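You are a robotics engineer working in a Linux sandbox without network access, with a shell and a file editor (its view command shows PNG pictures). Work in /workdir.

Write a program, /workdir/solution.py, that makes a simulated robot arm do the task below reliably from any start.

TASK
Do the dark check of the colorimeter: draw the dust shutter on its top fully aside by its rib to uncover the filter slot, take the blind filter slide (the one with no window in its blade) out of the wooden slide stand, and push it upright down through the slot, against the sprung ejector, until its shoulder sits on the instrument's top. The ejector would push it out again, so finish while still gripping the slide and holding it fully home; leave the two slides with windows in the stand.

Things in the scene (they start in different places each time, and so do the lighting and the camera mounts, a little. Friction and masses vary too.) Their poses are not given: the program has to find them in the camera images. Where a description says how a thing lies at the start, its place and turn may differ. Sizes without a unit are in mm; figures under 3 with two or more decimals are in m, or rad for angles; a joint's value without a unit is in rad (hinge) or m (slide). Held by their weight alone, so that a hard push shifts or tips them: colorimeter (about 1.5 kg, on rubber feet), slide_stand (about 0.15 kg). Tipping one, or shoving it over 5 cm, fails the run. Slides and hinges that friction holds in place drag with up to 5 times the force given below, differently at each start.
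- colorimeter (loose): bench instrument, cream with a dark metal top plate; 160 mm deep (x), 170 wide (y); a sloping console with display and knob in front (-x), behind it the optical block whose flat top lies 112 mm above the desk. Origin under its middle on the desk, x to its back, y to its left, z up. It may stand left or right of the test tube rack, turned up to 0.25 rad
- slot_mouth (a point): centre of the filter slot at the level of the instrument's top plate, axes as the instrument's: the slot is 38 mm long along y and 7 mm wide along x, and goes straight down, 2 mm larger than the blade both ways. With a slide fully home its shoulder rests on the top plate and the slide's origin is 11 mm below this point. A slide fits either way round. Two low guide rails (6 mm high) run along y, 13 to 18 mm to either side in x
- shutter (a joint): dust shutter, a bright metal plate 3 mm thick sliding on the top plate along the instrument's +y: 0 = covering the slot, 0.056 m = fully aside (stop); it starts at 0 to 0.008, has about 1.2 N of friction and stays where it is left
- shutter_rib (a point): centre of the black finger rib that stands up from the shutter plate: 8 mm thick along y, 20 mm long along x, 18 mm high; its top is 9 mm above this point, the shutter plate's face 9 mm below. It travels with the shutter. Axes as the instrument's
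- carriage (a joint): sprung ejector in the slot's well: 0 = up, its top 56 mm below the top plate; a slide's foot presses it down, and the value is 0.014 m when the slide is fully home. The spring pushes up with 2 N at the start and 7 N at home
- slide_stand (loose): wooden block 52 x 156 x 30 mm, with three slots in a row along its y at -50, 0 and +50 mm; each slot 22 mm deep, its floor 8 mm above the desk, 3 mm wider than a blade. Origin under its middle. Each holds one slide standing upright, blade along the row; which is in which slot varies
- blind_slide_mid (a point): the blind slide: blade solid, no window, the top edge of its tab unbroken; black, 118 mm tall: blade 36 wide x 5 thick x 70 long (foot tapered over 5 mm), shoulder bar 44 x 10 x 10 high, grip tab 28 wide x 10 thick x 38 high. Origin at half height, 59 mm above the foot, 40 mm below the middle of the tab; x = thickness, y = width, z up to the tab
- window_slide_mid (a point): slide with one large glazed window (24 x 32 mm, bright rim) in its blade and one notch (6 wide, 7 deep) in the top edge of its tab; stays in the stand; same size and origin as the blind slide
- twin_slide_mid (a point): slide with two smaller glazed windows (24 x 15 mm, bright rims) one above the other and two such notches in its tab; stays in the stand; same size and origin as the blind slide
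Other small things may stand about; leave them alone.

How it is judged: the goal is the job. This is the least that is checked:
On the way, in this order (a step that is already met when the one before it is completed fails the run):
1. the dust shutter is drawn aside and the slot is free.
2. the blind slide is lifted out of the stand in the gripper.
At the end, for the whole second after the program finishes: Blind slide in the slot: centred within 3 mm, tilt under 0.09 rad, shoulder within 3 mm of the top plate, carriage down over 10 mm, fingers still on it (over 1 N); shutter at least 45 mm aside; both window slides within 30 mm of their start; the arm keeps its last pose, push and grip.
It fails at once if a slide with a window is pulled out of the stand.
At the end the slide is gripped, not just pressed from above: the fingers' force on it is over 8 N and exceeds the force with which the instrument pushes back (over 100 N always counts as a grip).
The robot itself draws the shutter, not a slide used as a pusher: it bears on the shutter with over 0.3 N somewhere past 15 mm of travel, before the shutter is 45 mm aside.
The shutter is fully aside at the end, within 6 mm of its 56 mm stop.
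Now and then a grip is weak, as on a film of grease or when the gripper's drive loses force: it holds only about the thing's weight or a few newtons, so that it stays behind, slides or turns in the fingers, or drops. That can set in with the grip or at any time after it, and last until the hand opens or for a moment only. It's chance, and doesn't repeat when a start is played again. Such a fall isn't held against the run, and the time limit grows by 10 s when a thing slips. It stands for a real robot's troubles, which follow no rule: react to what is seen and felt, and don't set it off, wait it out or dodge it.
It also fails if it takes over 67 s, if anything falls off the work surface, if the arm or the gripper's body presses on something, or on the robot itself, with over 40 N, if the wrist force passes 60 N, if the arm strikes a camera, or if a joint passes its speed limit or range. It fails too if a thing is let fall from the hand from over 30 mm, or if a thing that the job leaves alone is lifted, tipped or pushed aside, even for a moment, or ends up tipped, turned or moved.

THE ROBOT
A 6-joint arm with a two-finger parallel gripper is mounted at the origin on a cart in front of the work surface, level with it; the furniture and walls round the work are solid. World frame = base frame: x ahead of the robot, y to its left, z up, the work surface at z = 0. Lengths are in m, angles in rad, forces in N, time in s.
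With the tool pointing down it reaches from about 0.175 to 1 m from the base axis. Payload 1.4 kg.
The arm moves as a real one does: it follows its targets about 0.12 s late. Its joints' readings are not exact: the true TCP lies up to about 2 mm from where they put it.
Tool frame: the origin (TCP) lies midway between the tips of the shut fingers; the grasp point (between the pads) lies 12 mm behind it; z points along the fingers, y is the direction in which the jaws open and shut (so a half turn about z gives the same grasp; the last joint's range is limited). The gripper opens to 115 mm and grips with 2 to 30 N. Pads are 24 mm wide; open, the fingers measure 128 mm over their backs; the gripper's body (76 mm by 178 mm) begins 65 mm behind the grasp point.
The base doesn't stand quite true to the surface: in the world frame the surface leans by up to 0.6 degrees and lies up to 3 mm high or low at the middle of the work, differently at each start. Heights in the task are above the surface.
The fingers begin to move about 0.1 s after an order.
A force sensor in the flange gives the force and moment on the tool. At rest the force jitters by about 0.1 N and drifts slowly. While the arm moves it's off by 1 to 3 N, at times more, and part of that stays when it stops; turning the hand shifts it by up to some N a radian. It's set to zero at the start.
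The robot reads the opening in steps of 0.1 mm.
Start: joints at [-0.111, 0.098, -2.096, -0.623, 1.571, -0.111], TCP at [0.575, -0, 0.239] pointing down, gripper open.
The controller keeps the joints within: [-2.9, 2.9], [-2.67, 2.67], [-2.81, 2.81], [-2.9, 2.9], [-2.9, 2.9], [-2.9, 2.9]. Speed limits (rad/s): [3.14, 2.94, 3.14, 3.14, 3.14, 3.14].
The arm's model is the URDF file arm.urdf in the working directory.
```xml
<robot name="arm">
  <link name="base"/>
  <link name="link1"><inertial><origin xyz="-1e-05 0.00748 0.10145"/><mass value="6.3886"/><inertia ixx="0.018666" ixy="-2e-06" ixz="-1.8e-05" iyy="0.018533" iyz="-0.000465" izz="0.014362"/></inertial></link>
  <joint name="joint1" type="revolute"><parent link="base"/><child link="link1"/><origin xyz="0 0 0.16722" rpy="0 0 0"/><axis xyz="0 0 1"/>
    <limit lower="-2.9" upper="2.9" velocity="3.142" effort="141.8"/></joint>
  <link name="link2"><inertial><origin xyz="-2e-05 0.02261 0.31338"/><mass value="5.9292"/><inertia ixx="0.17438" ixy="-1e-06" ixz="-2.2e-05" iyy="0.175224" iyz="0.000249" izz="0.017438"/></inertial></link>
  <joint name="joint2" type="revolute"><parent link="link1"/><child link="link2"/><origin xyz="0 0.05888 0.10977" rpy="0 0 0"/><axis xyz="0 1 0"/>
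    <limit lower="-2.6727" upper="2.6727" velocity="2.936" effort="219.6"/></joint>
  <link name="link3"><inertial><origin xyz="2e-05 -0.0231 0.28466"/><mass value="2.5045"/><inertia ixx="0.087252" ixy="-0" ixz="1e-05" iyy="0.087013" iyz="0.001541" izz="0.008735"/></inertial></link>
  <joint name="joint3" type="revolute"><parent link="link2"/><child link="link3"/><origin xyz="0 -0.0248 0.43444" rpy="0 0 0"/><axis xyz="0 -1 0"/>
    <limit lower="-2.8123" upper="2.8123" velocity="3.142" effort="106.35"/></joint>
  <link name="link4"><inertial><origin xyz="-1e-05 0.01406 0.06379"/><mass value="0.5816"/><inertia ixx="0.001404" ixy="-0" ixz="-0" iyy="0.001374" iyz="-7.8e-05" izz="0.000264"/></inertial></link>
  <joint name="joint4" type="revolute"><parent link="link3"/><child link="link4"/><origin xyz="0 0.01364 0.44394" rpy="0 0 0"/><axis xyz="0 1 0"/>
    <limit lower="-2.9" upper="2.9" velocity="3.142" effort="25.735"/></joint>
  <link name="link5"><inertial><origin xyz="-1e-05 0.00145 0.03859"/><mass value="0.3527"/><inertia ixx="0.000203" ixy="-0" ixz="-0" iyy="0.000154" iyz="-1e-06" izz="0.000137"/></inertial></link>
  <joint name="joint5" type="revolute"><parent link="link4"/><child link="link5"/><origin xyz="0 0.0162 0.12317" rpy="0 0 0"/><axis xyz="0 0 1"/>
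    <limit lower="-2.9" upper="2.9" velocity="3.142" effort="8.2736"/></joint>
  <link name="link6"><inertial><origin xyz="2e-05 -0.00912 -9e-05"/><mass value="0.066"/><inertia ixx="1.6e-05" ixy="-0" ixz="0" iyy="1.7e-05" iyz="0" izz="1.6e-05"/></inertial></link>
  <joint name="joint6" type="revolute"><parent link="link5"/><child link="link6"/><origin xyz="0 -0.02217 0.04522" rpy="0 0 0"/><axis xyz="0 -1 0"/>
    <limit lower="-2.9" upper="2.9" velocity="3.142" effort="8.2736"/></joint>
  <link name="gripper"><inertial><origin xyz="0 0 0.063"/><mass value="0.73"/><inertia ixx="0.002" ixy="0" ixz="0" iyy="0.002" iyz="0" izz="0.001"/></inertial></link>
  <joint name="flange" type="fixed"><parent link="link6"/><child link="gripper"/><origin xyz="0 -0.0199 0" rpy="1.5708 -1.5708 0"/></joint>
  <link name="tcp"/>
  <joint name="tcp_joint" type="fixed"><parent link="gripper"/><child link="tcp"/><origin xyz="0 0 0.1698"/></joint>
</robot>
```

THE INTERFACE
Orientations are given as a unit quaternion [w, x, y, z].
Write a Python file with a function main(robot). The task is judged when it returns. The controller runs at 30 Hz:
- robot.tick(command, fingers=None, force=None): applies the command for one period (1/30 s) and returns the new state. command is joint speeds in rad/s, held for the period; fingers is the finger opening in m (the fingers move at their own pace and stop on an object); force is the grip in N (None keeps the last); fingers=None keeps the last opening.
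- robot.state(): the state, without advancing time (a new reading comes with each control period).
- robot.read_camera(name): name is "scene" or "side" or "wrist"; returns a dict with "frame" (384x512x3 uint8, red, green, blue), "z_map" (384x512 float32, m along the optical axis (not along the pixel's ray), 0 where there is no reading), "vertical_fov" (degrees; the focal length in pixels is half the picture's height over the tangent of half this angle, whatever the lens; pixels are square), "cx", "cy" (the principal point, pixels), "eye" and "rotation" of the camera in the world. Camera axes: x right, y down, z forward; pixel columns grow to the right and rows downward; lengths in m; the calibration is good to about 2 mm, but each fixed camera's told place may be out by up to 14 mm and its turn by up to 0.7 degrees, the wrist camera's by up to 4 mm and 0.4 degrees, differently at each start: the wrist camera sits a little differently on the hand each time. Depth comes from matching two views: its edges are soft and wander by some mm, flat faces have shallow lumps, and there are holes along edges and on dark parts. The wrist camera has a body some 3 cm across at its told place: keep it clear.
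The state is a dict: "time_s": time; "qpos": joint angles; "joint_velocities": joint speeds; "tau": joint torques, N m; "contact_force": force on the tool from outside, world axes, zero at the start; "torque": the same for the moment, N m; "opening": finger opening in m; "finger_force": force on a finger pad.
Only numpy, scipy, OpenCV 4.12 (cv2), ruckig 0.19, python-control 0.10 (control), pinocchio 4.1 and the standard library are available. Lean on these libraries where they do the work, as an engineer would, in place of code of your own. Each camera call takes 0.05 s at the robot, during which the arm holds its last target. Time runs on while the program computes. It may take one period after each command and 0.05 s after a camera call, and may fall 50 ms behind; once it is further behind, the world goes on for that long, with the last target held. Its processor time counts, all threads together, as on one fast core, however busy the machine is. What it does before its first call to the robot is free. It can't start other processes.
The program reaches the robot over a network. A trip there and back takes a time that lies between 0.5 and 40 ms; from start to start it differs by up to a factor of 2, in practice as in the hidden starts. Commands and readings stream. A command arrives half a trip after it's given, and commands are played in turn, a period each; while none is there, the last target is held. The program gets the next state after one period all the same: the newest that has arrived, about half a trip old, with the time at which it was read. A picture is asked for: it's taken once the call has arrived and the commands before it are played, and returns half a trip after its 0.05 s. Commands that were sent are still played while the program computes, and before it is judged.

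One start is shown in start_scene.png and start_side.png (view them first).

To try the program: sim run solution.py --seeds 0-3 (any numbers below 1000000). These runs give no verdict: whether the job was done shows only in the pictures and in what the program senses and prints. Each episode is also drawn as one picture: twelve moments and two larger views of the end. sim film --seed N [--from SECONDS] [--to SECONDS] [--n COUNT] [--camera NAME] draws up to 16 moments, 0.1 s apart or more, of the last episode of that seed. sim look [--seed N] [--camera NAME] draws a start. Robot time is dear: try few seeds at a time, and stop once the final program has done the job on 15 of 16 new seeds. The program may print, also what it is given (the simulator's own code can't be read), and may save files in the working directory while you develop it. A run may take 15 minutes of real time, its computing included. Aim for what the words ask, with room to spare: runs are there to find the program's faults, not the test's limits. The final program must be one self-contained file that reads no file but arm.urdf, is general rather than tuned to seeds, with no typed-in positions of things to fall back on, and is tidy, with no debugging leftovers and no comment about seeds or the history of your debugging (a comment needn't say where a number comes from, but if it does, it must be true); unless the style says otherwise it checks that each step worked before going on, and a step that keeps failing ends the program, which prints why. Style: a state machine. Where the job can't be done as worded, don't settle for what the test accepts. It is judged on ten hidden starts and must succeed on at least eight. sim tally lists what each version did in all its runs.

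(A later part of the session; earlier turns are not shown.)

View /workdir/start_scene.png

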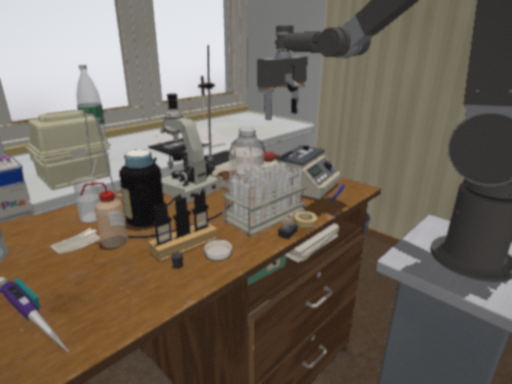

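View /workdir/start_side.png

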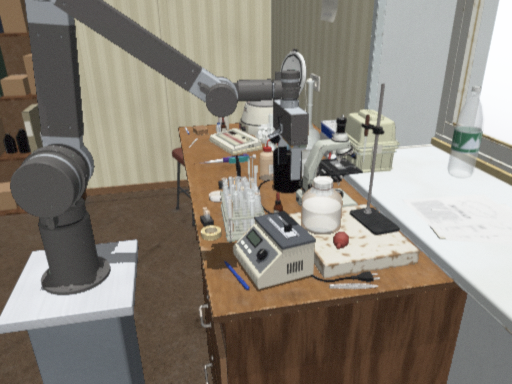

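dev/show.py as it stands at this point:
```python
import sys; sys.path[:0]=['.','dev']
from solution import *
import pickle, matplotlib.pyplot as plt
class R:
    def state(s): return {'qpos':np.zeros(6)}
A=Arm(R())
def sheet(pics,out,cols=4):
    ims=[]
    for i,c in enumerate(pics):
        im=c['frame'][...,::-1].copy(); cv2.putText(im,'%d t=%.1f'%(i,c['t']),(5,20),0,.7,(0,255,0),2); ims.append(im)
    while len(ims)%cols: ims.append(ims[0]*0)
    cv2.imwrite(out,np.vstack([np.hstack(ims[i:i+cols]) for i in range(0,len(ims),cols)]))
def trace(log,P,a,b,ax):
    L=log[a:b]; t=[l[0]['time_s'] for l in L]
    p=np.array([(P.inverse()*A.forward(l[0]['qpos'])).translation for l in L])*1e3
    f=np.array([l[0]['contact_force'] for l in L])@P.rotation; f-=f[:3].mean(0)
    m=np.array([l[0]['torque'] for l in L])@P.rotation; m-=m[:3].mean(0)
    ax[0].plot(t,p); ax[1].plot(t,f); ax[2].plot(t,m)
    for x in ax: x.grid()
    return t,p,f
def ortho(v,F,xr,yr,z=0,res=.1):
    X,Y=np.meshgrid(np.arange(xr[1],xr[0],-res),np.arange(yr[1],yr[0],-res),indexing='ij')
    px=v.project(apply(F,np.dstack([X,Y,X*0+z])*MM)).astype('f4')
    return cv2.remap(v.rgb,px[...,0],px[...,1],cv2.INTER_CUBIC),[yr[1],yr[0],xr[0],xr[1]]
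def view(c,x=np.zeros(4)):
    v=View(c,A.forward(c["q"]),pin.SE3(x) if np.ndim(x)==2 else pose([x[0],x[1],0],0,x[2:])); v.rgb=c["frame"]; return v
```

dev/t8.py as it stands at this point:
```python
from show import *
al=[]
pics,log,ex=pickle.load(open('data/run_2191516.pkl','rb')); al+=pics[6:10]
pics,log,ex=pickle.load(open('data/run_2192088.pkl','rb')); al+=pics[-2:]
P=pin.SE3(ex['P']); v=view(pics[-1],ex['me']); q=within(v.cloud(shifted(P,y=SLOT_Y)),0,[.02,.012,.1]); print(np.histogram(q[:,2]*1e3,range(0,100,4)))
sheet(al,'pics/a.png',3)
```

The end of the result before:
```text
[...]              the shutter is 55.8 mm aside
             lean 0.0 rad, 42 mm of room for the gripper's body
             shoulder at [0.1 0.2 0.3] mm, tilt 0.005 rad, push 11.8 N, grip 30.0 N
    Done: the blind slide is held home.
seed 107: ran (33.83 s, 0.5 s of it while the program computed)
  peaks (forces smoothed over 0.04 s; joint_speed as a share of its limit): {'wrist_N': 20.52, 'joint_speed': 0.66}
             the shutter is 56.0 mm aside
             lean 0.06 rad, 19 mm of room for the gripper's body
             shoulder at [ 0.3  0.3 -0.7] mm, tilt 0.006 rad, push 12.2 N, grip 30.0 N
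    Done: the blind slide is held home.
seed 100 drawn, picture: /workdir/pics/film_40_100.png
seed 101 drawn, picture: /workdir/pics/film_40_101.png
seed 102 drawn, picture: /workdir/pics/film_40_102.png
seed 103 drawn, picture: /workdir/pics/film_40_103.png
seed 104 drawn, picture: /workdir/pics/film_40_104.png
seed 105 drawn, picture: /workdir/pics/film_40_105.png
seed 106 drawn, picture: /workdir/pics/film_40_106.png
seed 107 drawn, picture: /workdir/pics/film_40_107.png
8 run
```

```bash
cd /workdir; sim run solution.py --seeds 108-115 > dev/final2.txt; grep -vE "^ +[0-9.]+ s  (survey|calibrate|draw_sh|check_sh|choose|grasp$|lift|carry|aim|insert|press|confirm)|printed|drawn" dev/final2.txt
python - <<'E'
import cv2,glob,numpy as np
W=[];S=[]
for s in range(100,116):
    im=cv2.imread(glob.glob(f'pics/film_*_{s}.png')[0])
    w=cv2.resize(im[675:,130:430],(240,362)); e=cv2.resize(im[450:675,900:1200][60:200,40:260],(240,153),interpolation=cv2.INTER_CUBIC); b=cv2.resize(im[:225,:300][60:200,40:260],(240,153),interpolation=cv2.INTER_CUBIC)
    cv2.putText(w,str(s),(5,40),0,.8,(0,255,0),2); W.append(np.vstack([w,b,e]))
cv2.imwrite('pics/a.png',np.vstack([np.hstack(W[:8]),np.hstack(W[8:])]))
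E
```

View /workdir/pics/a.png

```text
seed 108: ran (38.58 s, 0.62 s of it while the program computed)
  peaks (forces smoothed over 0.04 s; joint_speed as a share of its limit): {'wrist_N': 19.86, 'joint_speed': 0.66}
             the shutter is 55.9 mm aside
             lean 0.0 rad, 40 mm of room for the gripper's body
             the grip is weak
     21.4 s  let_go
             shoulder at [ 0.7  0.2 -0.7] mm, tilt 0.009 rad, push 11.6 N, grip 30.0 N
    Done: the blind slide is held home.
seed 109: ran (34.05 s, 0.51 s of it while the program computed)
  peaks (forces smoothed over 0.04 s; joint_speed as a share of its limit): {'wrist_N': 18.56, 'joint_speed': 0.66}
             the shutter is 56.0 mm aside
             lean 0.0 rad, 43 mm of room for the gripper's body
             shoulder at [ 0.2  0.4 -0.6] mm, tilt 0.010 rad, push 11.8 N, grip 30.0 N
    Done: the blind slide is held home.
seed 110: ran (34.04 s, 0.38 s of it while the program computed)
  peaks (forces smoothed over 0.04 s; joint_speed as a share of its limit): {'wrist_N': 17.47, 'joint_speed': 0.66}
             the shutter is 55.5 mm aside
             lean 0.0 rad, 43 mm of room for the gripper's body
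             shoulder at [ 0.4  0.4 -0.5] mm, tilt 0.009 rad, push 11.1 N, grip 30.0 N
    Done: the blind slide is held home.
seed 111: ran (33.94 s, 0.4 s of it while the program computed)
  peaks (forces smoothed over 0.04 s; joint_speed as a share of its limit): {'wrist_N': 20.59, 'joint_speed': 0.66}
             the shutter is 56.7 mm aside
             lean 0.12 rad, 19 mm of room for the gripper's body
             shoulder at [ 0.6  0.2 -0.5] mm, tilt 0.010 rad, push 11.1 N, grip 30.0 N
    Done: the blind slide is held home.
seed 112: ran (33.28 s, 0.38 s of it while the program computed)
  peaks (forces smoothed over 0.04 s; joint_speed as a share of its limit): {'wrist_N': 19.53, 'joint_speed': 0.66}
             the shutter is 56.2 mm aside
             lean 0.0 rad, 43 mm of room for the gripper's body
             shoulder at [ 0.3  0.4 -0.3] mm, tilt 0.007 rad, push 11.4 N, grip 30.0 N
    Done: the blind slide is held home.
seed 113: ran (39.25 s, 0.52 s of it while the program computed)
  peaks (forces smoothed over 0.04 s; joint_speed as a share of its limit): {'wrist_N': 20.01, 'joint_speed': 0.66}
             the shutter is 56.0 mm aside
             lean 0.0 rad, 25 mm of room for the gripper's body
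             the slide did not come along
     22.6 s  let_go
             shoulder at [ 0.5  0.1 -0.5] mm, tilt 0.010 rad, push 10.5 N, grip 30.0 N
    Done: the blind slide is held home.
seed 114: ran (33.79 s, 0.38 s of it while the program computed)
  peaks (forces smoothed over 0.04 s; joint_speed as a share of its limit): {'wrist_N': 16.84, 'joint_speed': 0.66}
             the shutter is 55.6 mm aside
             lean 0.0 rad, 43 mm of room for the gripper's body
             shoulder at [ 0.4  0.5 -0.4] mm, tilt 0.005 rad, push 11.1 N, grip 30.0 N
    Done: the blind slide is held home.
seed 115: ran (32.81 s, 0.41 s of it while the program computed)
  peaks (forces smoothed over 0.04 s; joint_speed as a share of its limit): {'wrist_N': 18.43, 'joint_speed': 0.66}
             the shutter is 56.2 mm aside
             lean 0.0 rad, 43 mm of room for the gripper's body
             shoulder at [ 0.4  0.2 -1. ] mm, tilt 0.011 rad, push 10.8 N, grip 30.0 N
    Done: the blind slide is held home.
8 run
```

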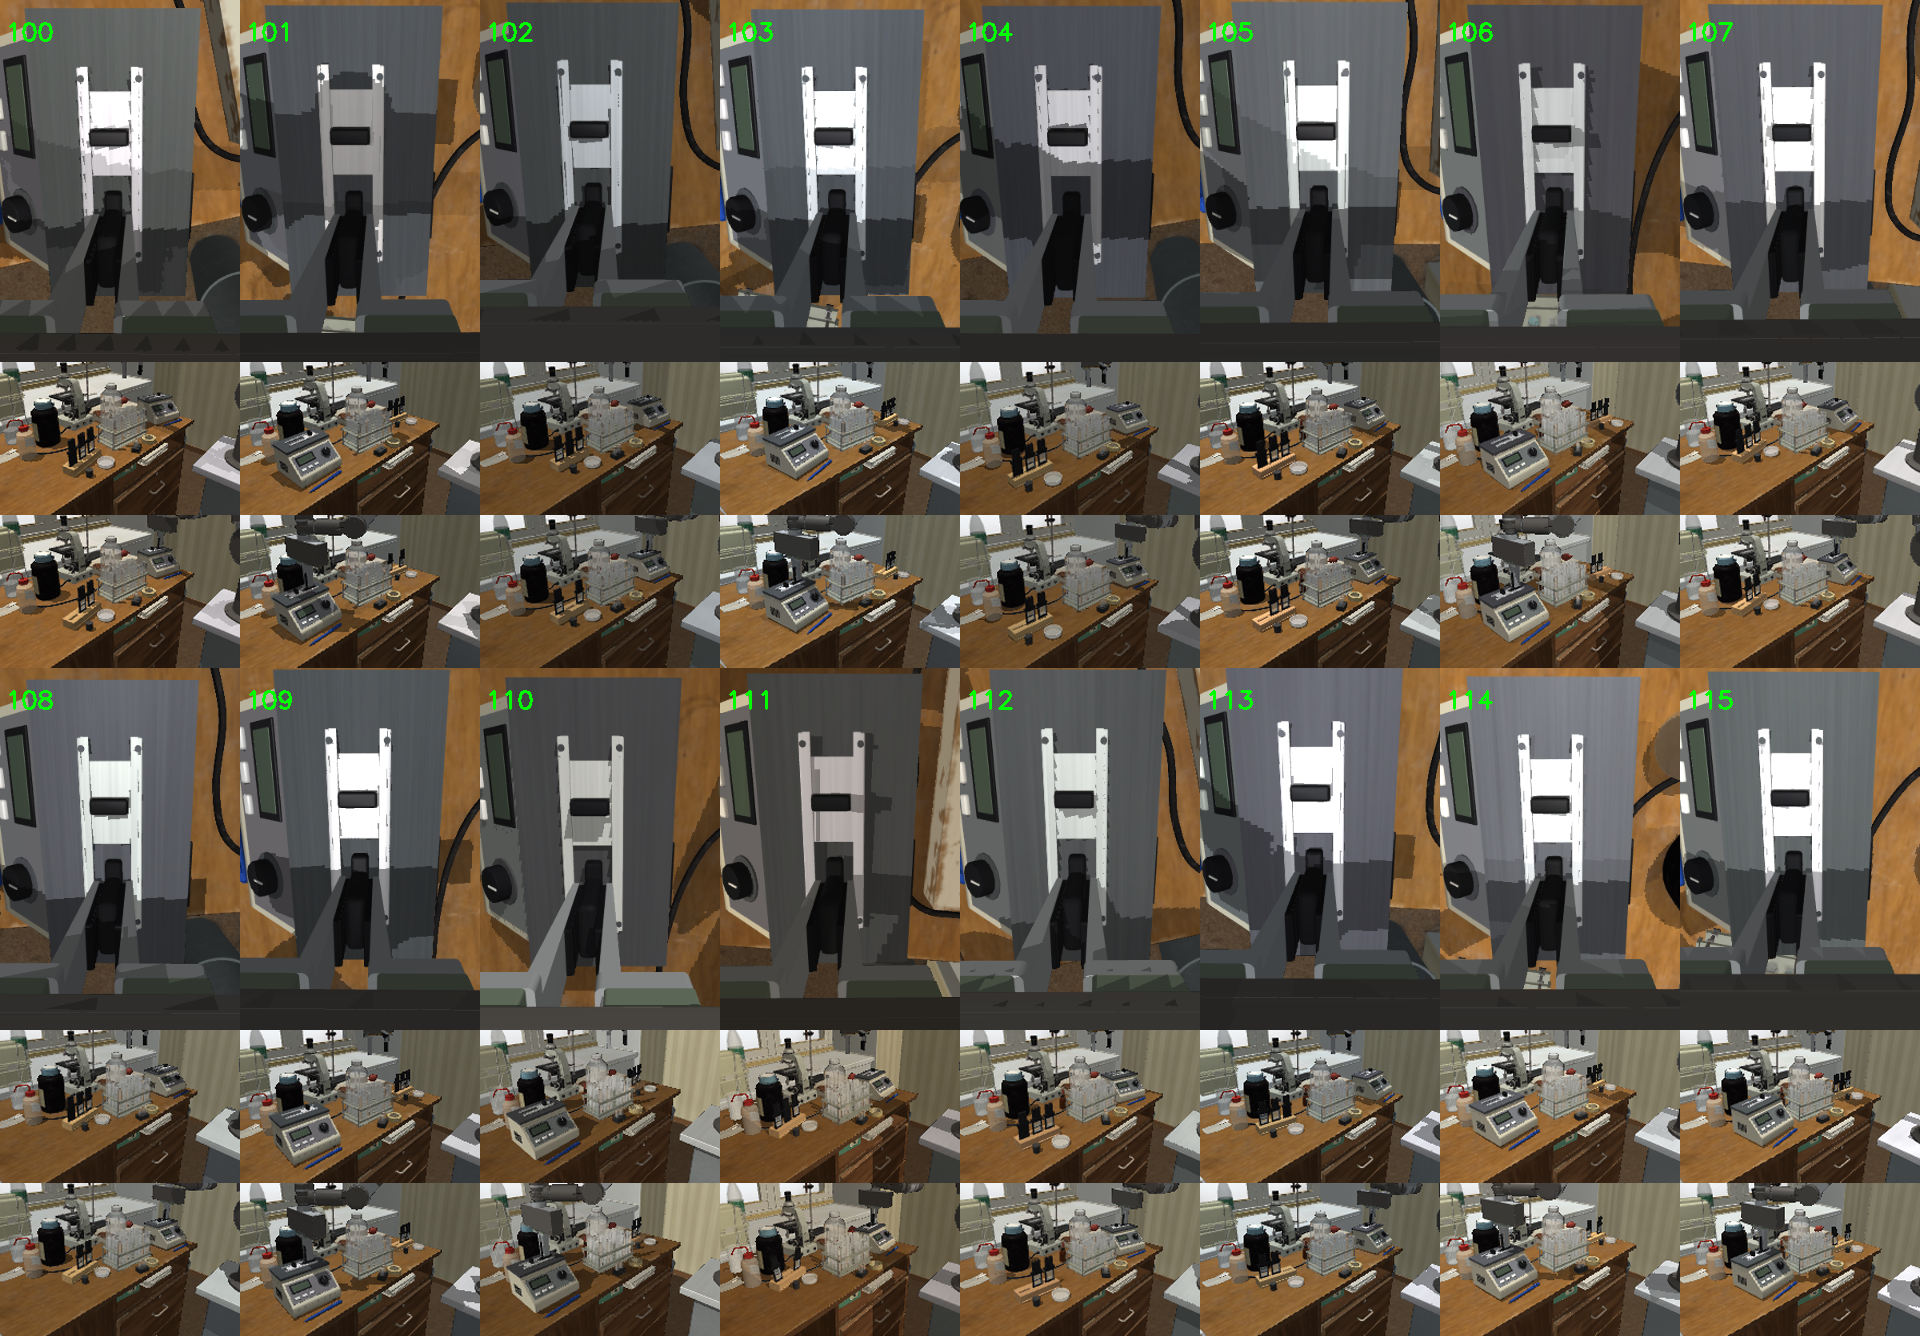

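```bash
cd /workdir; sim tally; grep -nEi "seed|debug|pickle|open\(" solution.py; python - <<'E'
import re
s=open('solution.py').read()
print([n for n in set(re.findall(r'^(?:    )?(?:def )?([A-Za-z_]+)(?= =|\()',s,re.M)) if len(re.findall(r'\b'+n+r'\b',s))<2], len(s.splitlines()))
E
```

```text
versions 1-1: 2 runs
version 2, dev/collect.py: 2 runs, on seeds 0-1; peak wrist force 2 N, highest fall 0 mm, largest shift of a thing to be left alone 1 mm
version 3, dev/draft.py: 2 runs, on seeds 2-3; peak wrist force 9 N, highest fall 0 mm, largest shift of a thing to be left alone 1 mm
version 4, dev/draft.py: 2 runs, on seeds 2-3; peak wrist force 26 N, highest fall 1 mm, largest shift of a thing to be left alone 1 mm
version 5, dev/run.py: 15 runs, on seeds 2-15,25; peak wrist force 22 N, highest fall 1 mm, largest shift of a thing to be left alone 20 mm
version 6, dev/i_grease.py: 1 runs, on seeds 20; peak wrist force 18 N, highest fall 0 mm, largest shift of a thing to be left alone 1 mm
version 7, dev/i_dropstand.py: 2 runs, on seeds 21,26; peak wrist force 19 N, highest fall 45 mm, largest shift of a thing to be left alone 36 mm
version 8, dev/i_dropslot.py: 2 runs, on seeds 22,27; peak wrist force 19 N, highest fall 23 mm, largest shift of a thing to be left alone 19 mm
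version 9, dev/i_slip.py: 1 runs, on seeds 23; peak wrist force 18 N, highest fall 1 mm, largest shift of a thing to be left alone 1 mm
version 10, dev/i_miss.py: 1 runs, on seeds 24; peak wrist force 20 N, highest fall 0 mm, largest shift of a thing to be left alone 1 mm
version 11, dev/i_off.py: 1 runs, on seeds 25; peak wrist force 21 N, highest fall 0 mm, largest shift of a thing to be left alone 1 mm
version 12, dev/i_lean.py: 1 runs, on seeds 6; peak wrist force 20 N, highest fall 0 mm, largest shift of a thing to be left alone 21 mm
version 13, solution.py as it stands: 16 runs, on seeds 100-115; peak wrist force 21 N, highest fall 0 mm, largest shift of a thing to be left alone 20 mm
['main'] 832
```

```bash
cd /workdir; python - <<'E'
import cv2,glob,numpy as np
T=[]
for s in [6,22,27]+list(range(100,116)):
    im=cv2.imread(sorted(glob.glob(f'pics/film_*_{s}.png'),key=lambda f:int(f.split('_')[1]))[-1])
    a=im[:225,:300].astype(int); b=im[450:675,900:1200].astype(int)
    d=np.clip(np.abs(a-b).max(2)*4,0,255).astype('u1'); o=(a*.5).astype('u1'); o[...,1]=np.maximum(o[...,1],d)
    o=cv2.resize(o[60:225,0:240],None,fx=2,fy=2); cv2.putText(o,str(s),(5,25),0,.8,(0,0,255),2); T.append(o)
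T.append(T[0]*0)
cv2.imwrite('pics/a.png',np.vstack([np.hstack(T[i:i+4]) for i in range(0,20,4)]))
E
sim film --seed 6 --from 0 --to 40 --n 6 --camera side
```

View /workdir/pics/a.png

```text
picture: /workdir/pics/part_2_6.png
```

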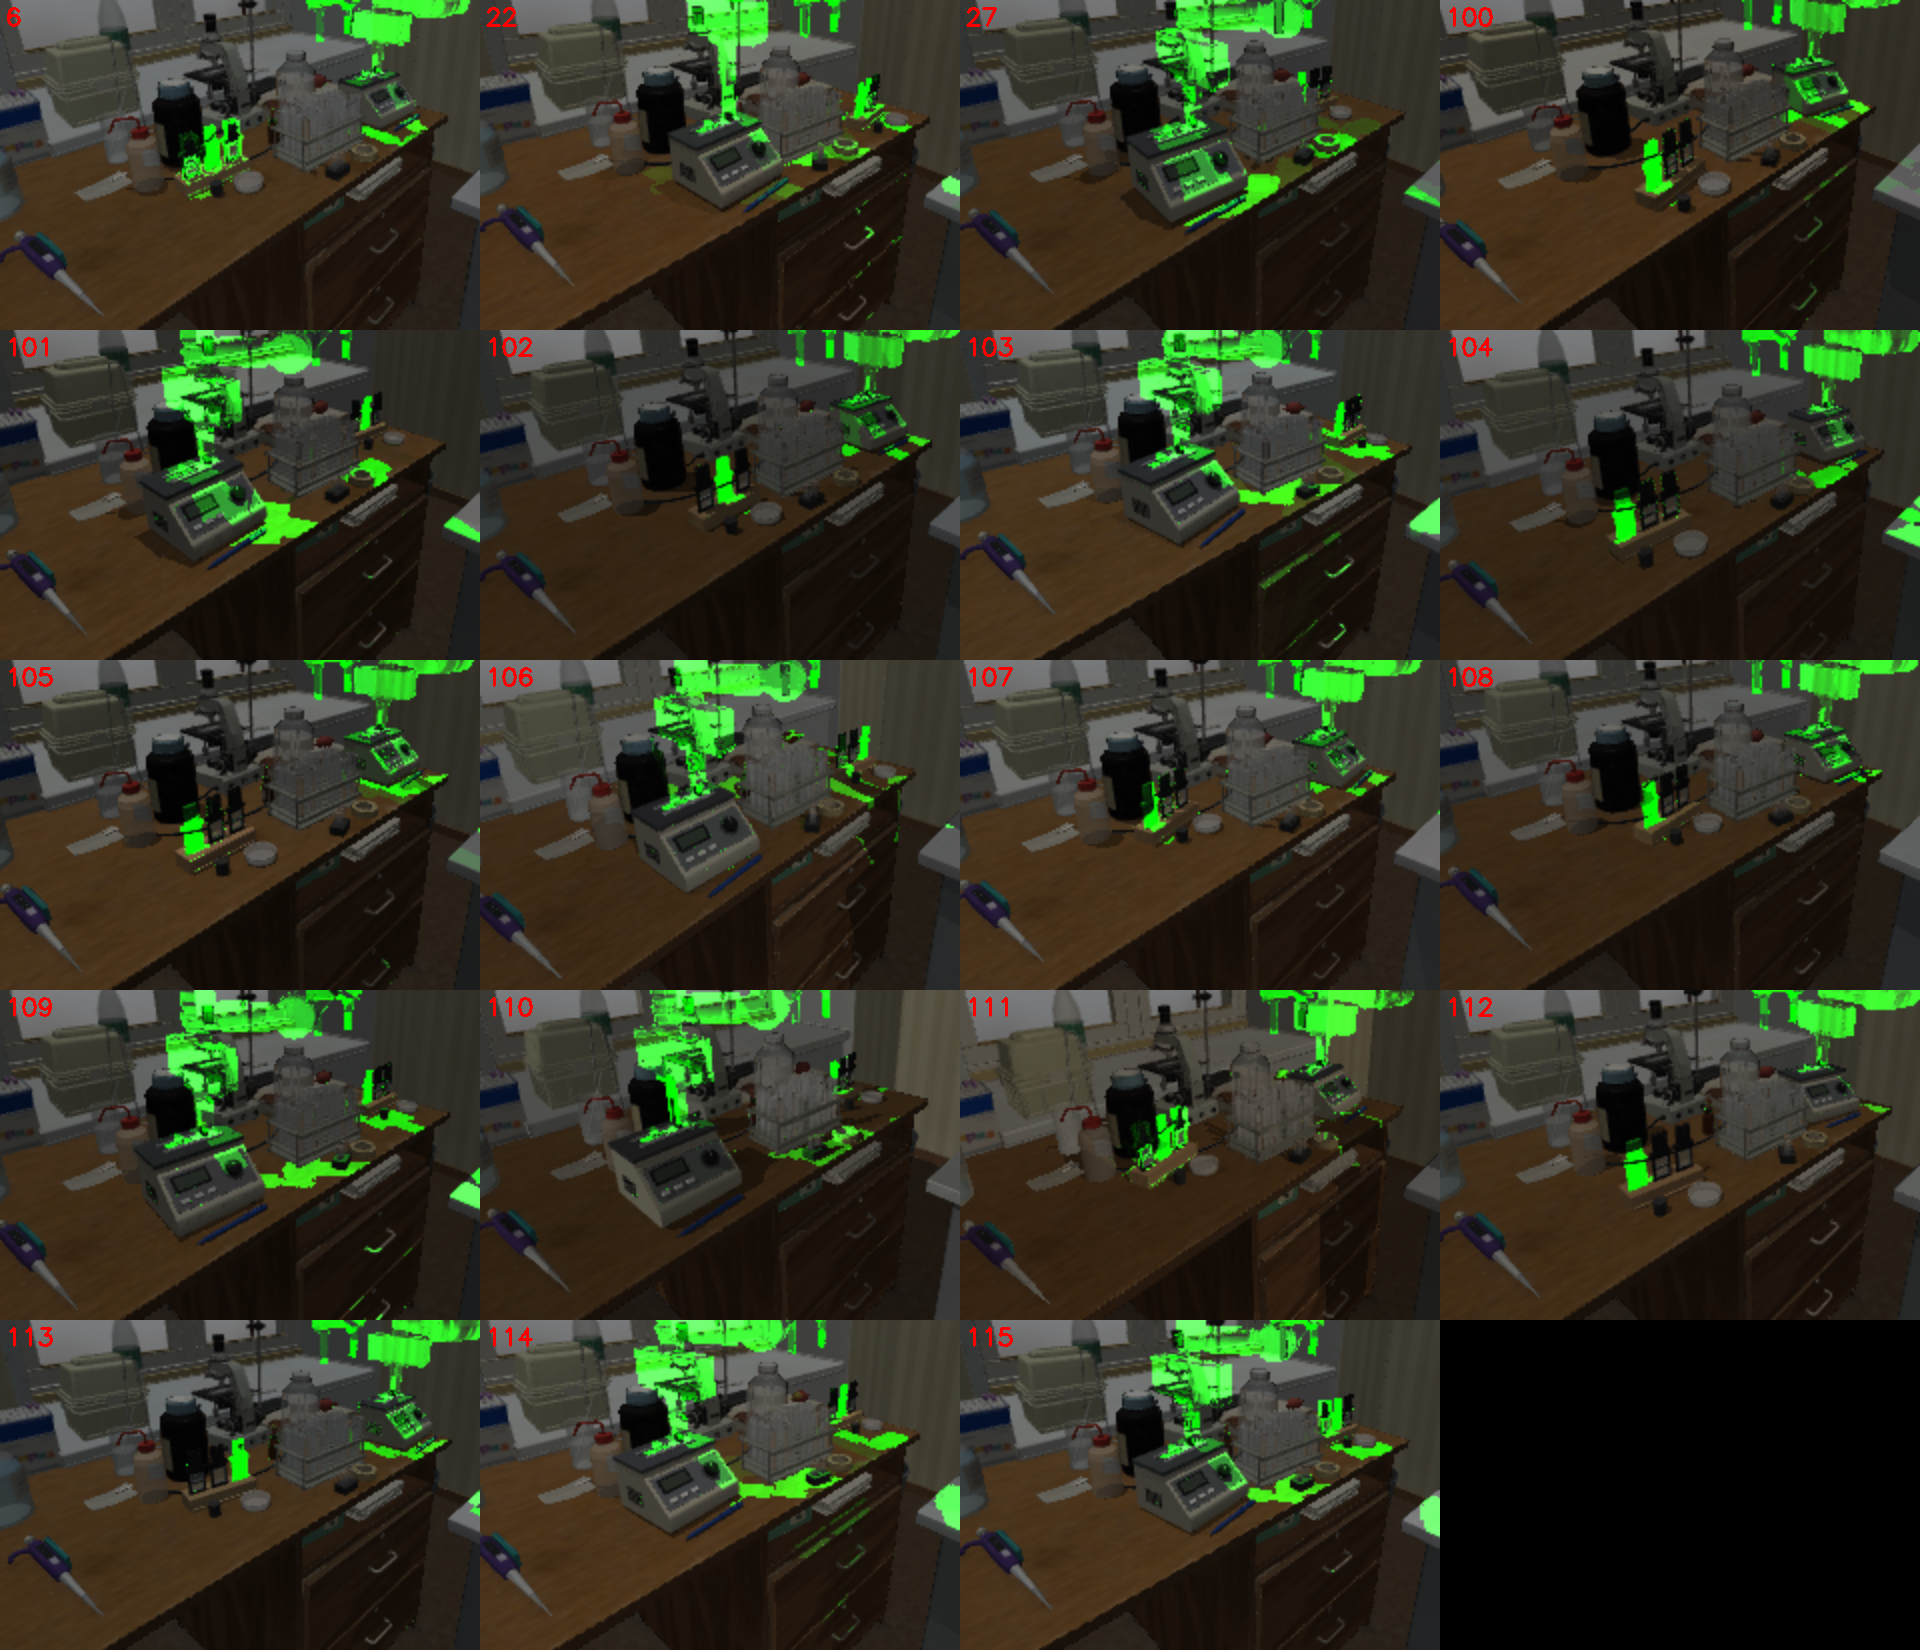

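```bash
cd /workdir; cat > dev/t12.py <<'E'
from show import *
import glob
fs=sys.argv[1:] or sorted(glob.glob('data/run_218[4-9]*.pkl')+glob.glob('data/run_219*.pkl'))
for f in fs:
    pics,log,ex=pickle.load(open(f,'rb')); B=pin.SE3(ex['B']); k=[i for i,p in enumerate(pics) if abs(yaw_and_lean(A.forward(p['q']))[0])<.4 and i>2][0]
    out=[]
    for c in pics[k+1:]:
        v=view(c,ex['me'])
        if np.linalg.norm((v.hand.translation-B.translation)[:2])>.05: break
        q=v.cloud(B,v.off_hand()); r=[]
        for y in (0,.05,.1):
            top=within(q if y else v.cloud(B),[0,y,.047],[.03 if y else .012,.012,.003]); r.append('%5.1f'%(np.median(top[:,0])*1e3) if len(top)>60 else '    -')
        out.append(' '.join(r))
    L=[l for l in log if l[3] is not None and l[2]==0.][1][0]['time_s']
    p=np.array([(B.inverse()*A.forward(l[0]['qpos'])).translation for l in log if L<l[0]['time_s']<L+2.5])*1e3; p=p[p[:,2]<38]
    print(f[9:16],' | '.join(out),' x range',p[:,0].min().round(1),p[:,0].max().round(1),'y',p[:,1].min().round(1),p[:,1].max().round(1))
pics,log,ex=pickle.load(open('data/run_2192088.pkl','rb')); B=pin.SE3(ex['B'])
for s,_,f,_ in log:
    if 20.3<s['time_s']<22.6: print(round(s['time_s'],2),f,round(s['opening']*1e3,1),((B.inverse()*A.forward(s['qpos'])).translation*1e3).round(1),(s['torque']@B.rotation).round(2))
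E
python dev/t12.py; sim film --seed 115 --from 20 --to 22.7 --n 16 --camera wrist
```

```text
2184857  -0.1   0.2     - |   5.6   0.4     -  x range -2.1 -0.1 y -2.0 -0.0
2184884  -0.1   0.3   0.6 |   3.8   0.2   0.5  x range -2.9 0.4 y 0.2 0.9
2184902   0.1     -     - |   4.7     -     -  x range -2.9 0.4 y -0.1 0.2
2184927  -0.1   0.2     - |   4.4   0.1     -  x range -1.9 0.0 y -2.1 0.1
2186450  -0.2   0.5   0.8 |   4.3   0.6   0.9  x range -1.8 0.5 y -0.2 1.1
2186472   0.3   0.6     - |   4.8   0.3     -  x range -1.5 0.3 y -1.6 -0.3
2186513   0.1   0.4     - |   4.6   1.3     -  x range -1.7 0.8 y -0.2 1.1
2186530  -1.2  -0.3     - |   3.3  -1.3     - |   0.2  -1.4     - |   5.3  -1.0     -  x range -2.6 -0.1 y -1.2 0.7
2187132   0.4   0.3     - |   3.9  -0.5     -  x range -1.9 -0.1 y -1.0 0.1
2187276   0.1     -     - |   4.1     -     -  x range -1.2 0.0 y -1.5 -0.1
2187347   0.1   1.6   2.0 |   4.5   1.2   1.9  x range -2.0 0.4 y -0.1 0.4
2187538  -2.4  -1.8     - |   3.2  -1.4     - |  -1.4  -2.0     - |   3.2  -1.0     - |  -0.3  -2.0     - |   4.4   1.5     -  x range -3.7 -1.5 y -0.0 0.3
2187874   0.0     -     - |   4.6     -     -  x range -2.1 0.9 y -0.4 0.7
2188033   0.0  -0.0     - |   4.2  -0.2     -  x range -1.6 -0.2 y -1.4 0.0
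2190726  -0.1   1.0   1.6 |   5.3   0.4   1.3  x range -1.6 0.3 y -0.3 1.4
2191516   0.4     -     - |   5.3     -     -  x range -1.0 0.4 y -1.9 -0.1
2192088  -0.0     -   6.2 |   4.9     -   7.4  x range -1.9 1.4 y -0.6 0.7
2192760   0.0  -0.1     - |   4.3   0.1     -  x range -1.6 0.2 y -1.5 0.1
2193388  -0.1     -     - |   3.6     -     -  x range -1.9 1.0 y -0.3 0.3
2194059   0.0   0.3     - |   5.0   0.6     -  x range -1.8 -0.1 y -0.8 0.1
2195526     -  17.3     - |   8.0  17.3     - |   0.9  18.7     - |  -0.3  17.3     - |   4.3 -17.0     -  x range 15.4 16.8 y -1.5 -0.0
2196058  -0.0     -     - |   5.1     -     -  x range -2.0 0.8 y -0.0 0.1
2197730  -0.1   0.6     - |   0.6  -0.8     -  x range -7.1 -4.9 y -1.0 -0.2
2198530  -0.6   0.8     - |  -5.1  -4.0     - |     - -13.3     - |     - -19.4     - |     - -20.3     -  x range -11.5 -9.3 y -0.9 0.2
20.32 None 36.0 [-0.8  0.1 13.8] [-0.   -0.04 -0.03]
20.35 None 36.0 [-0.8  0.1 13.8] [-0.02 -0.04 -0.03]
20.38 None 36.0 [-0.9  0.2 13.7] [ 0.01 -0.03 -0.05]
20.42 None 36.0 [-1.   0.2 13.7] [ 0.   -0.03 -0.04]
20.45 None 36.0 [-0.9  0.2 13.8] [ 0.   -0.04 -0.04]
20.48 None 36.0 [-0.8  0.1 14. ] [-0.01 -0.05 -0.05]
20.52 None 36.0 [-0.6  0.  14.2] [-0.   -0.06 -0.05]
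20.55 None 36.0 [-0.4 -0.  14.4] [-0.   -0.06 -0.05]
20.58 None 36.0 [-0.3 -0.1 14.6] [-0.01 -0.06 -0.05]
20.62 0.0 36.0 [-0.2 -0.1 14.7] [-0.   -0.06 -0.06]
20.65 None 36.0 [-0.2 -0.1 14.7] [ 0.   -0.06 -0.05]
20.68 None 36.0 [-0.2 -0.1 14.8] [ 0.   -0.06 -0.06]
20.72 None 34.2 [-0.2 -0.1 14.8] [ 0.   -0.05 -0.05]
20.75 None 30.6 [-0.2 -0.1 14.8] [ 0.   -0.05 -0.06]
20.78 None 26.2 [-0.2 -0.1 14.8] [-0.01 -0.06 -0.06]
20.82 None 21.3 [-0.2 -0.1 14.8] [ 0.   -0.06 -0.05]
20.85 None 16.2 [-0.2 -0.1 14.8] [-0.   -0.06 -0.05]
20.88 None 11.0 [-0.2 -0.1 14.8] [-0.   -0.06 -0.05]
20.92 None 9.9 [-0.2 -0.1 14.8] [-0.01 -0.08 -0.06]
20.95 None 9.9 [-0.2 -0.1 14.8] [ 0.   -0.08 -0.06]
20.98 None 9.9 [-0.2 -0.1 14.8] [-0.   -0.08 -0.06]
21.02 None 9.9 [-0.2 -0.1 14.8] [ 0.   -0.08 -0.06]
21.05 None 9.9 [-0.2 -0.1 14.8] [-0.   -0.07 -0.05]
21.08 None 9.9 [-0.2 -0.1 14.8] [ 0.   -0.06 -0.06]
21.12 None 9.9 [-0.2 -0.1 14.8] [ 0.   -0.07 -0.05]
21.15 None 9.9 [-0.2 -0.1 14.8] [-0.01 -0.07 -0.05]
21.18 None 9.9 [-0.2 -0.1 14.8] [-0.   -0.07 -0.05]
21.22 None 9.9 [-0.2 -0.1 14.8] [ 0.   -0.06 -0.05]
21.25 None 9.9 [-0.3 -0.1 14.9] [ 0.   -0.06 -0.06]
21.28 None 9.9 [-0.5  0.  15. ] [-0.01 -0.06 -0.05]
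21.32 None 9.9 [-0.8  0.1 15.6] [ 0.01 -0.05 -0.05]
21.35 None 9.9 [-1.1  0.2 16.6] [ 0.02 -0.04 -0.06]
21.38 None 9.9 [-1.2  0.3 18.4] [ 0.01 -0.02 -0.04]
21.42 None 9.9 [-1.1  0.2 20.8] [-0.01 -0.05 -0.04]
21.45 None 9.9 [-0.7  0.1 23.5] [-0.   -0.03 -0.04]
21.48 None 9.9 [-0.  -0.1 26.4] [-0.03 -0.07 -0.03]
21.52 None 9.9 [ 0.7 -0.3 28.9] [-0.01 -0.04 -0.04]
21.55 None 9.9 [ 1.2 -0.5 30.6] [-0.01  0.05 -0.04]
21.58 None 9.9 [ 1.4 -0.6 31.4] [ 0.01  0.03 -0.06]
21.62 None 9.9 [ 1.3 -0.5 31.5] [ 0.02 -0.05 -0.06]
21.65 None 9.9 [ 1.1 -0.4 31.2] [ 0.03 -0.03 -0.07]
21.68 None 9.9 [ 1.  -0.4 30.9] [-0.   -0.06 -0.04]
21.72 None 9.9 [ 0.8 -0.3 30.4] [ 0.01 -0.04 -0.05]
21.75 None 9.9 [ 0.6 -0.2 30. ] [ 0.02 -0.03 -0.05]
21.78 None 9.9 [ 0.5 -0.2 29.6] [ 0.01 -0.04 -0.05]
21.82 None 9.9 [ 0.3 -0.1 29.3] [ 0.01 -0.03 -0.04]
21.85 None 9.9 [ 0.3 -0.1 29.1] [ 0.   -0.05 -0.05]
22.02 None 9.9 [ 0.2 -0.1 29. ] [-0.   -0.04 -0.05]
22.05 None 9.9 [ 0.2 -0.1 29. ] [-0.   -0.05 -0.05]
22.08 None 9.9 [ 0.2 -0.  28.9] [-0.   -0.06 -0.05]
22.12 None 9.9 [ 0.   0.  28.8] [-0.01 -0.05 -0.05]
22.15 None 9.9 [-0.3  0.1 28.8] [-0.01 -0.06 -0.04]
22.18 None 9.9 [-0.8  0.3 29. ] [-0.02 -0.21 -0.06]
22.22 None 9.9 [-1.4  0.6 29.8] [-0.01 -0.13 -0.04]
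22.25 None 9.9 [-1.8  0.7 31.3] [ 0.   -0.12 -0.04]
22.28 None 9.9 [-1.9  0.7 33.6] [-0.01 -0.04 -0.04]
22.32 None 9.9 [-1.6  0.6 36.3] [ 0.   -0.04 -0.05]
22.35 None 9.9 [-1.   0.3 39.3] [-0.02 -0.05 -0.04]
22.38 None 9.9 [-0.1  0.  41.9] [-0.03 -0.07 -0.05]
22.42 None 9.9 [ 0.6 -0.2 43.9] [ 0.   -0.05 -0.04]
22.45 None 9.9 [ 1.  -0.4 45. ] [-0.   -0.07 -0.06]
22.48 None 9.9 [ 1.  -0.4 45.3] [-0.02 -0.07 -0.03]
22.52 None 9.9 [ 0.6 -0.2 45.2] [-0.01 -0.04 -0.03]
22.55 None 9.9 [-0.2  0.1 45.1] [ 0.01 -0.02 -0.05]
22.58 None 9.9 [-1.2  0.5 45.6] [-0.02 -0.04 -0.02]
picture: /workdir/pics/part_3_115.png
```

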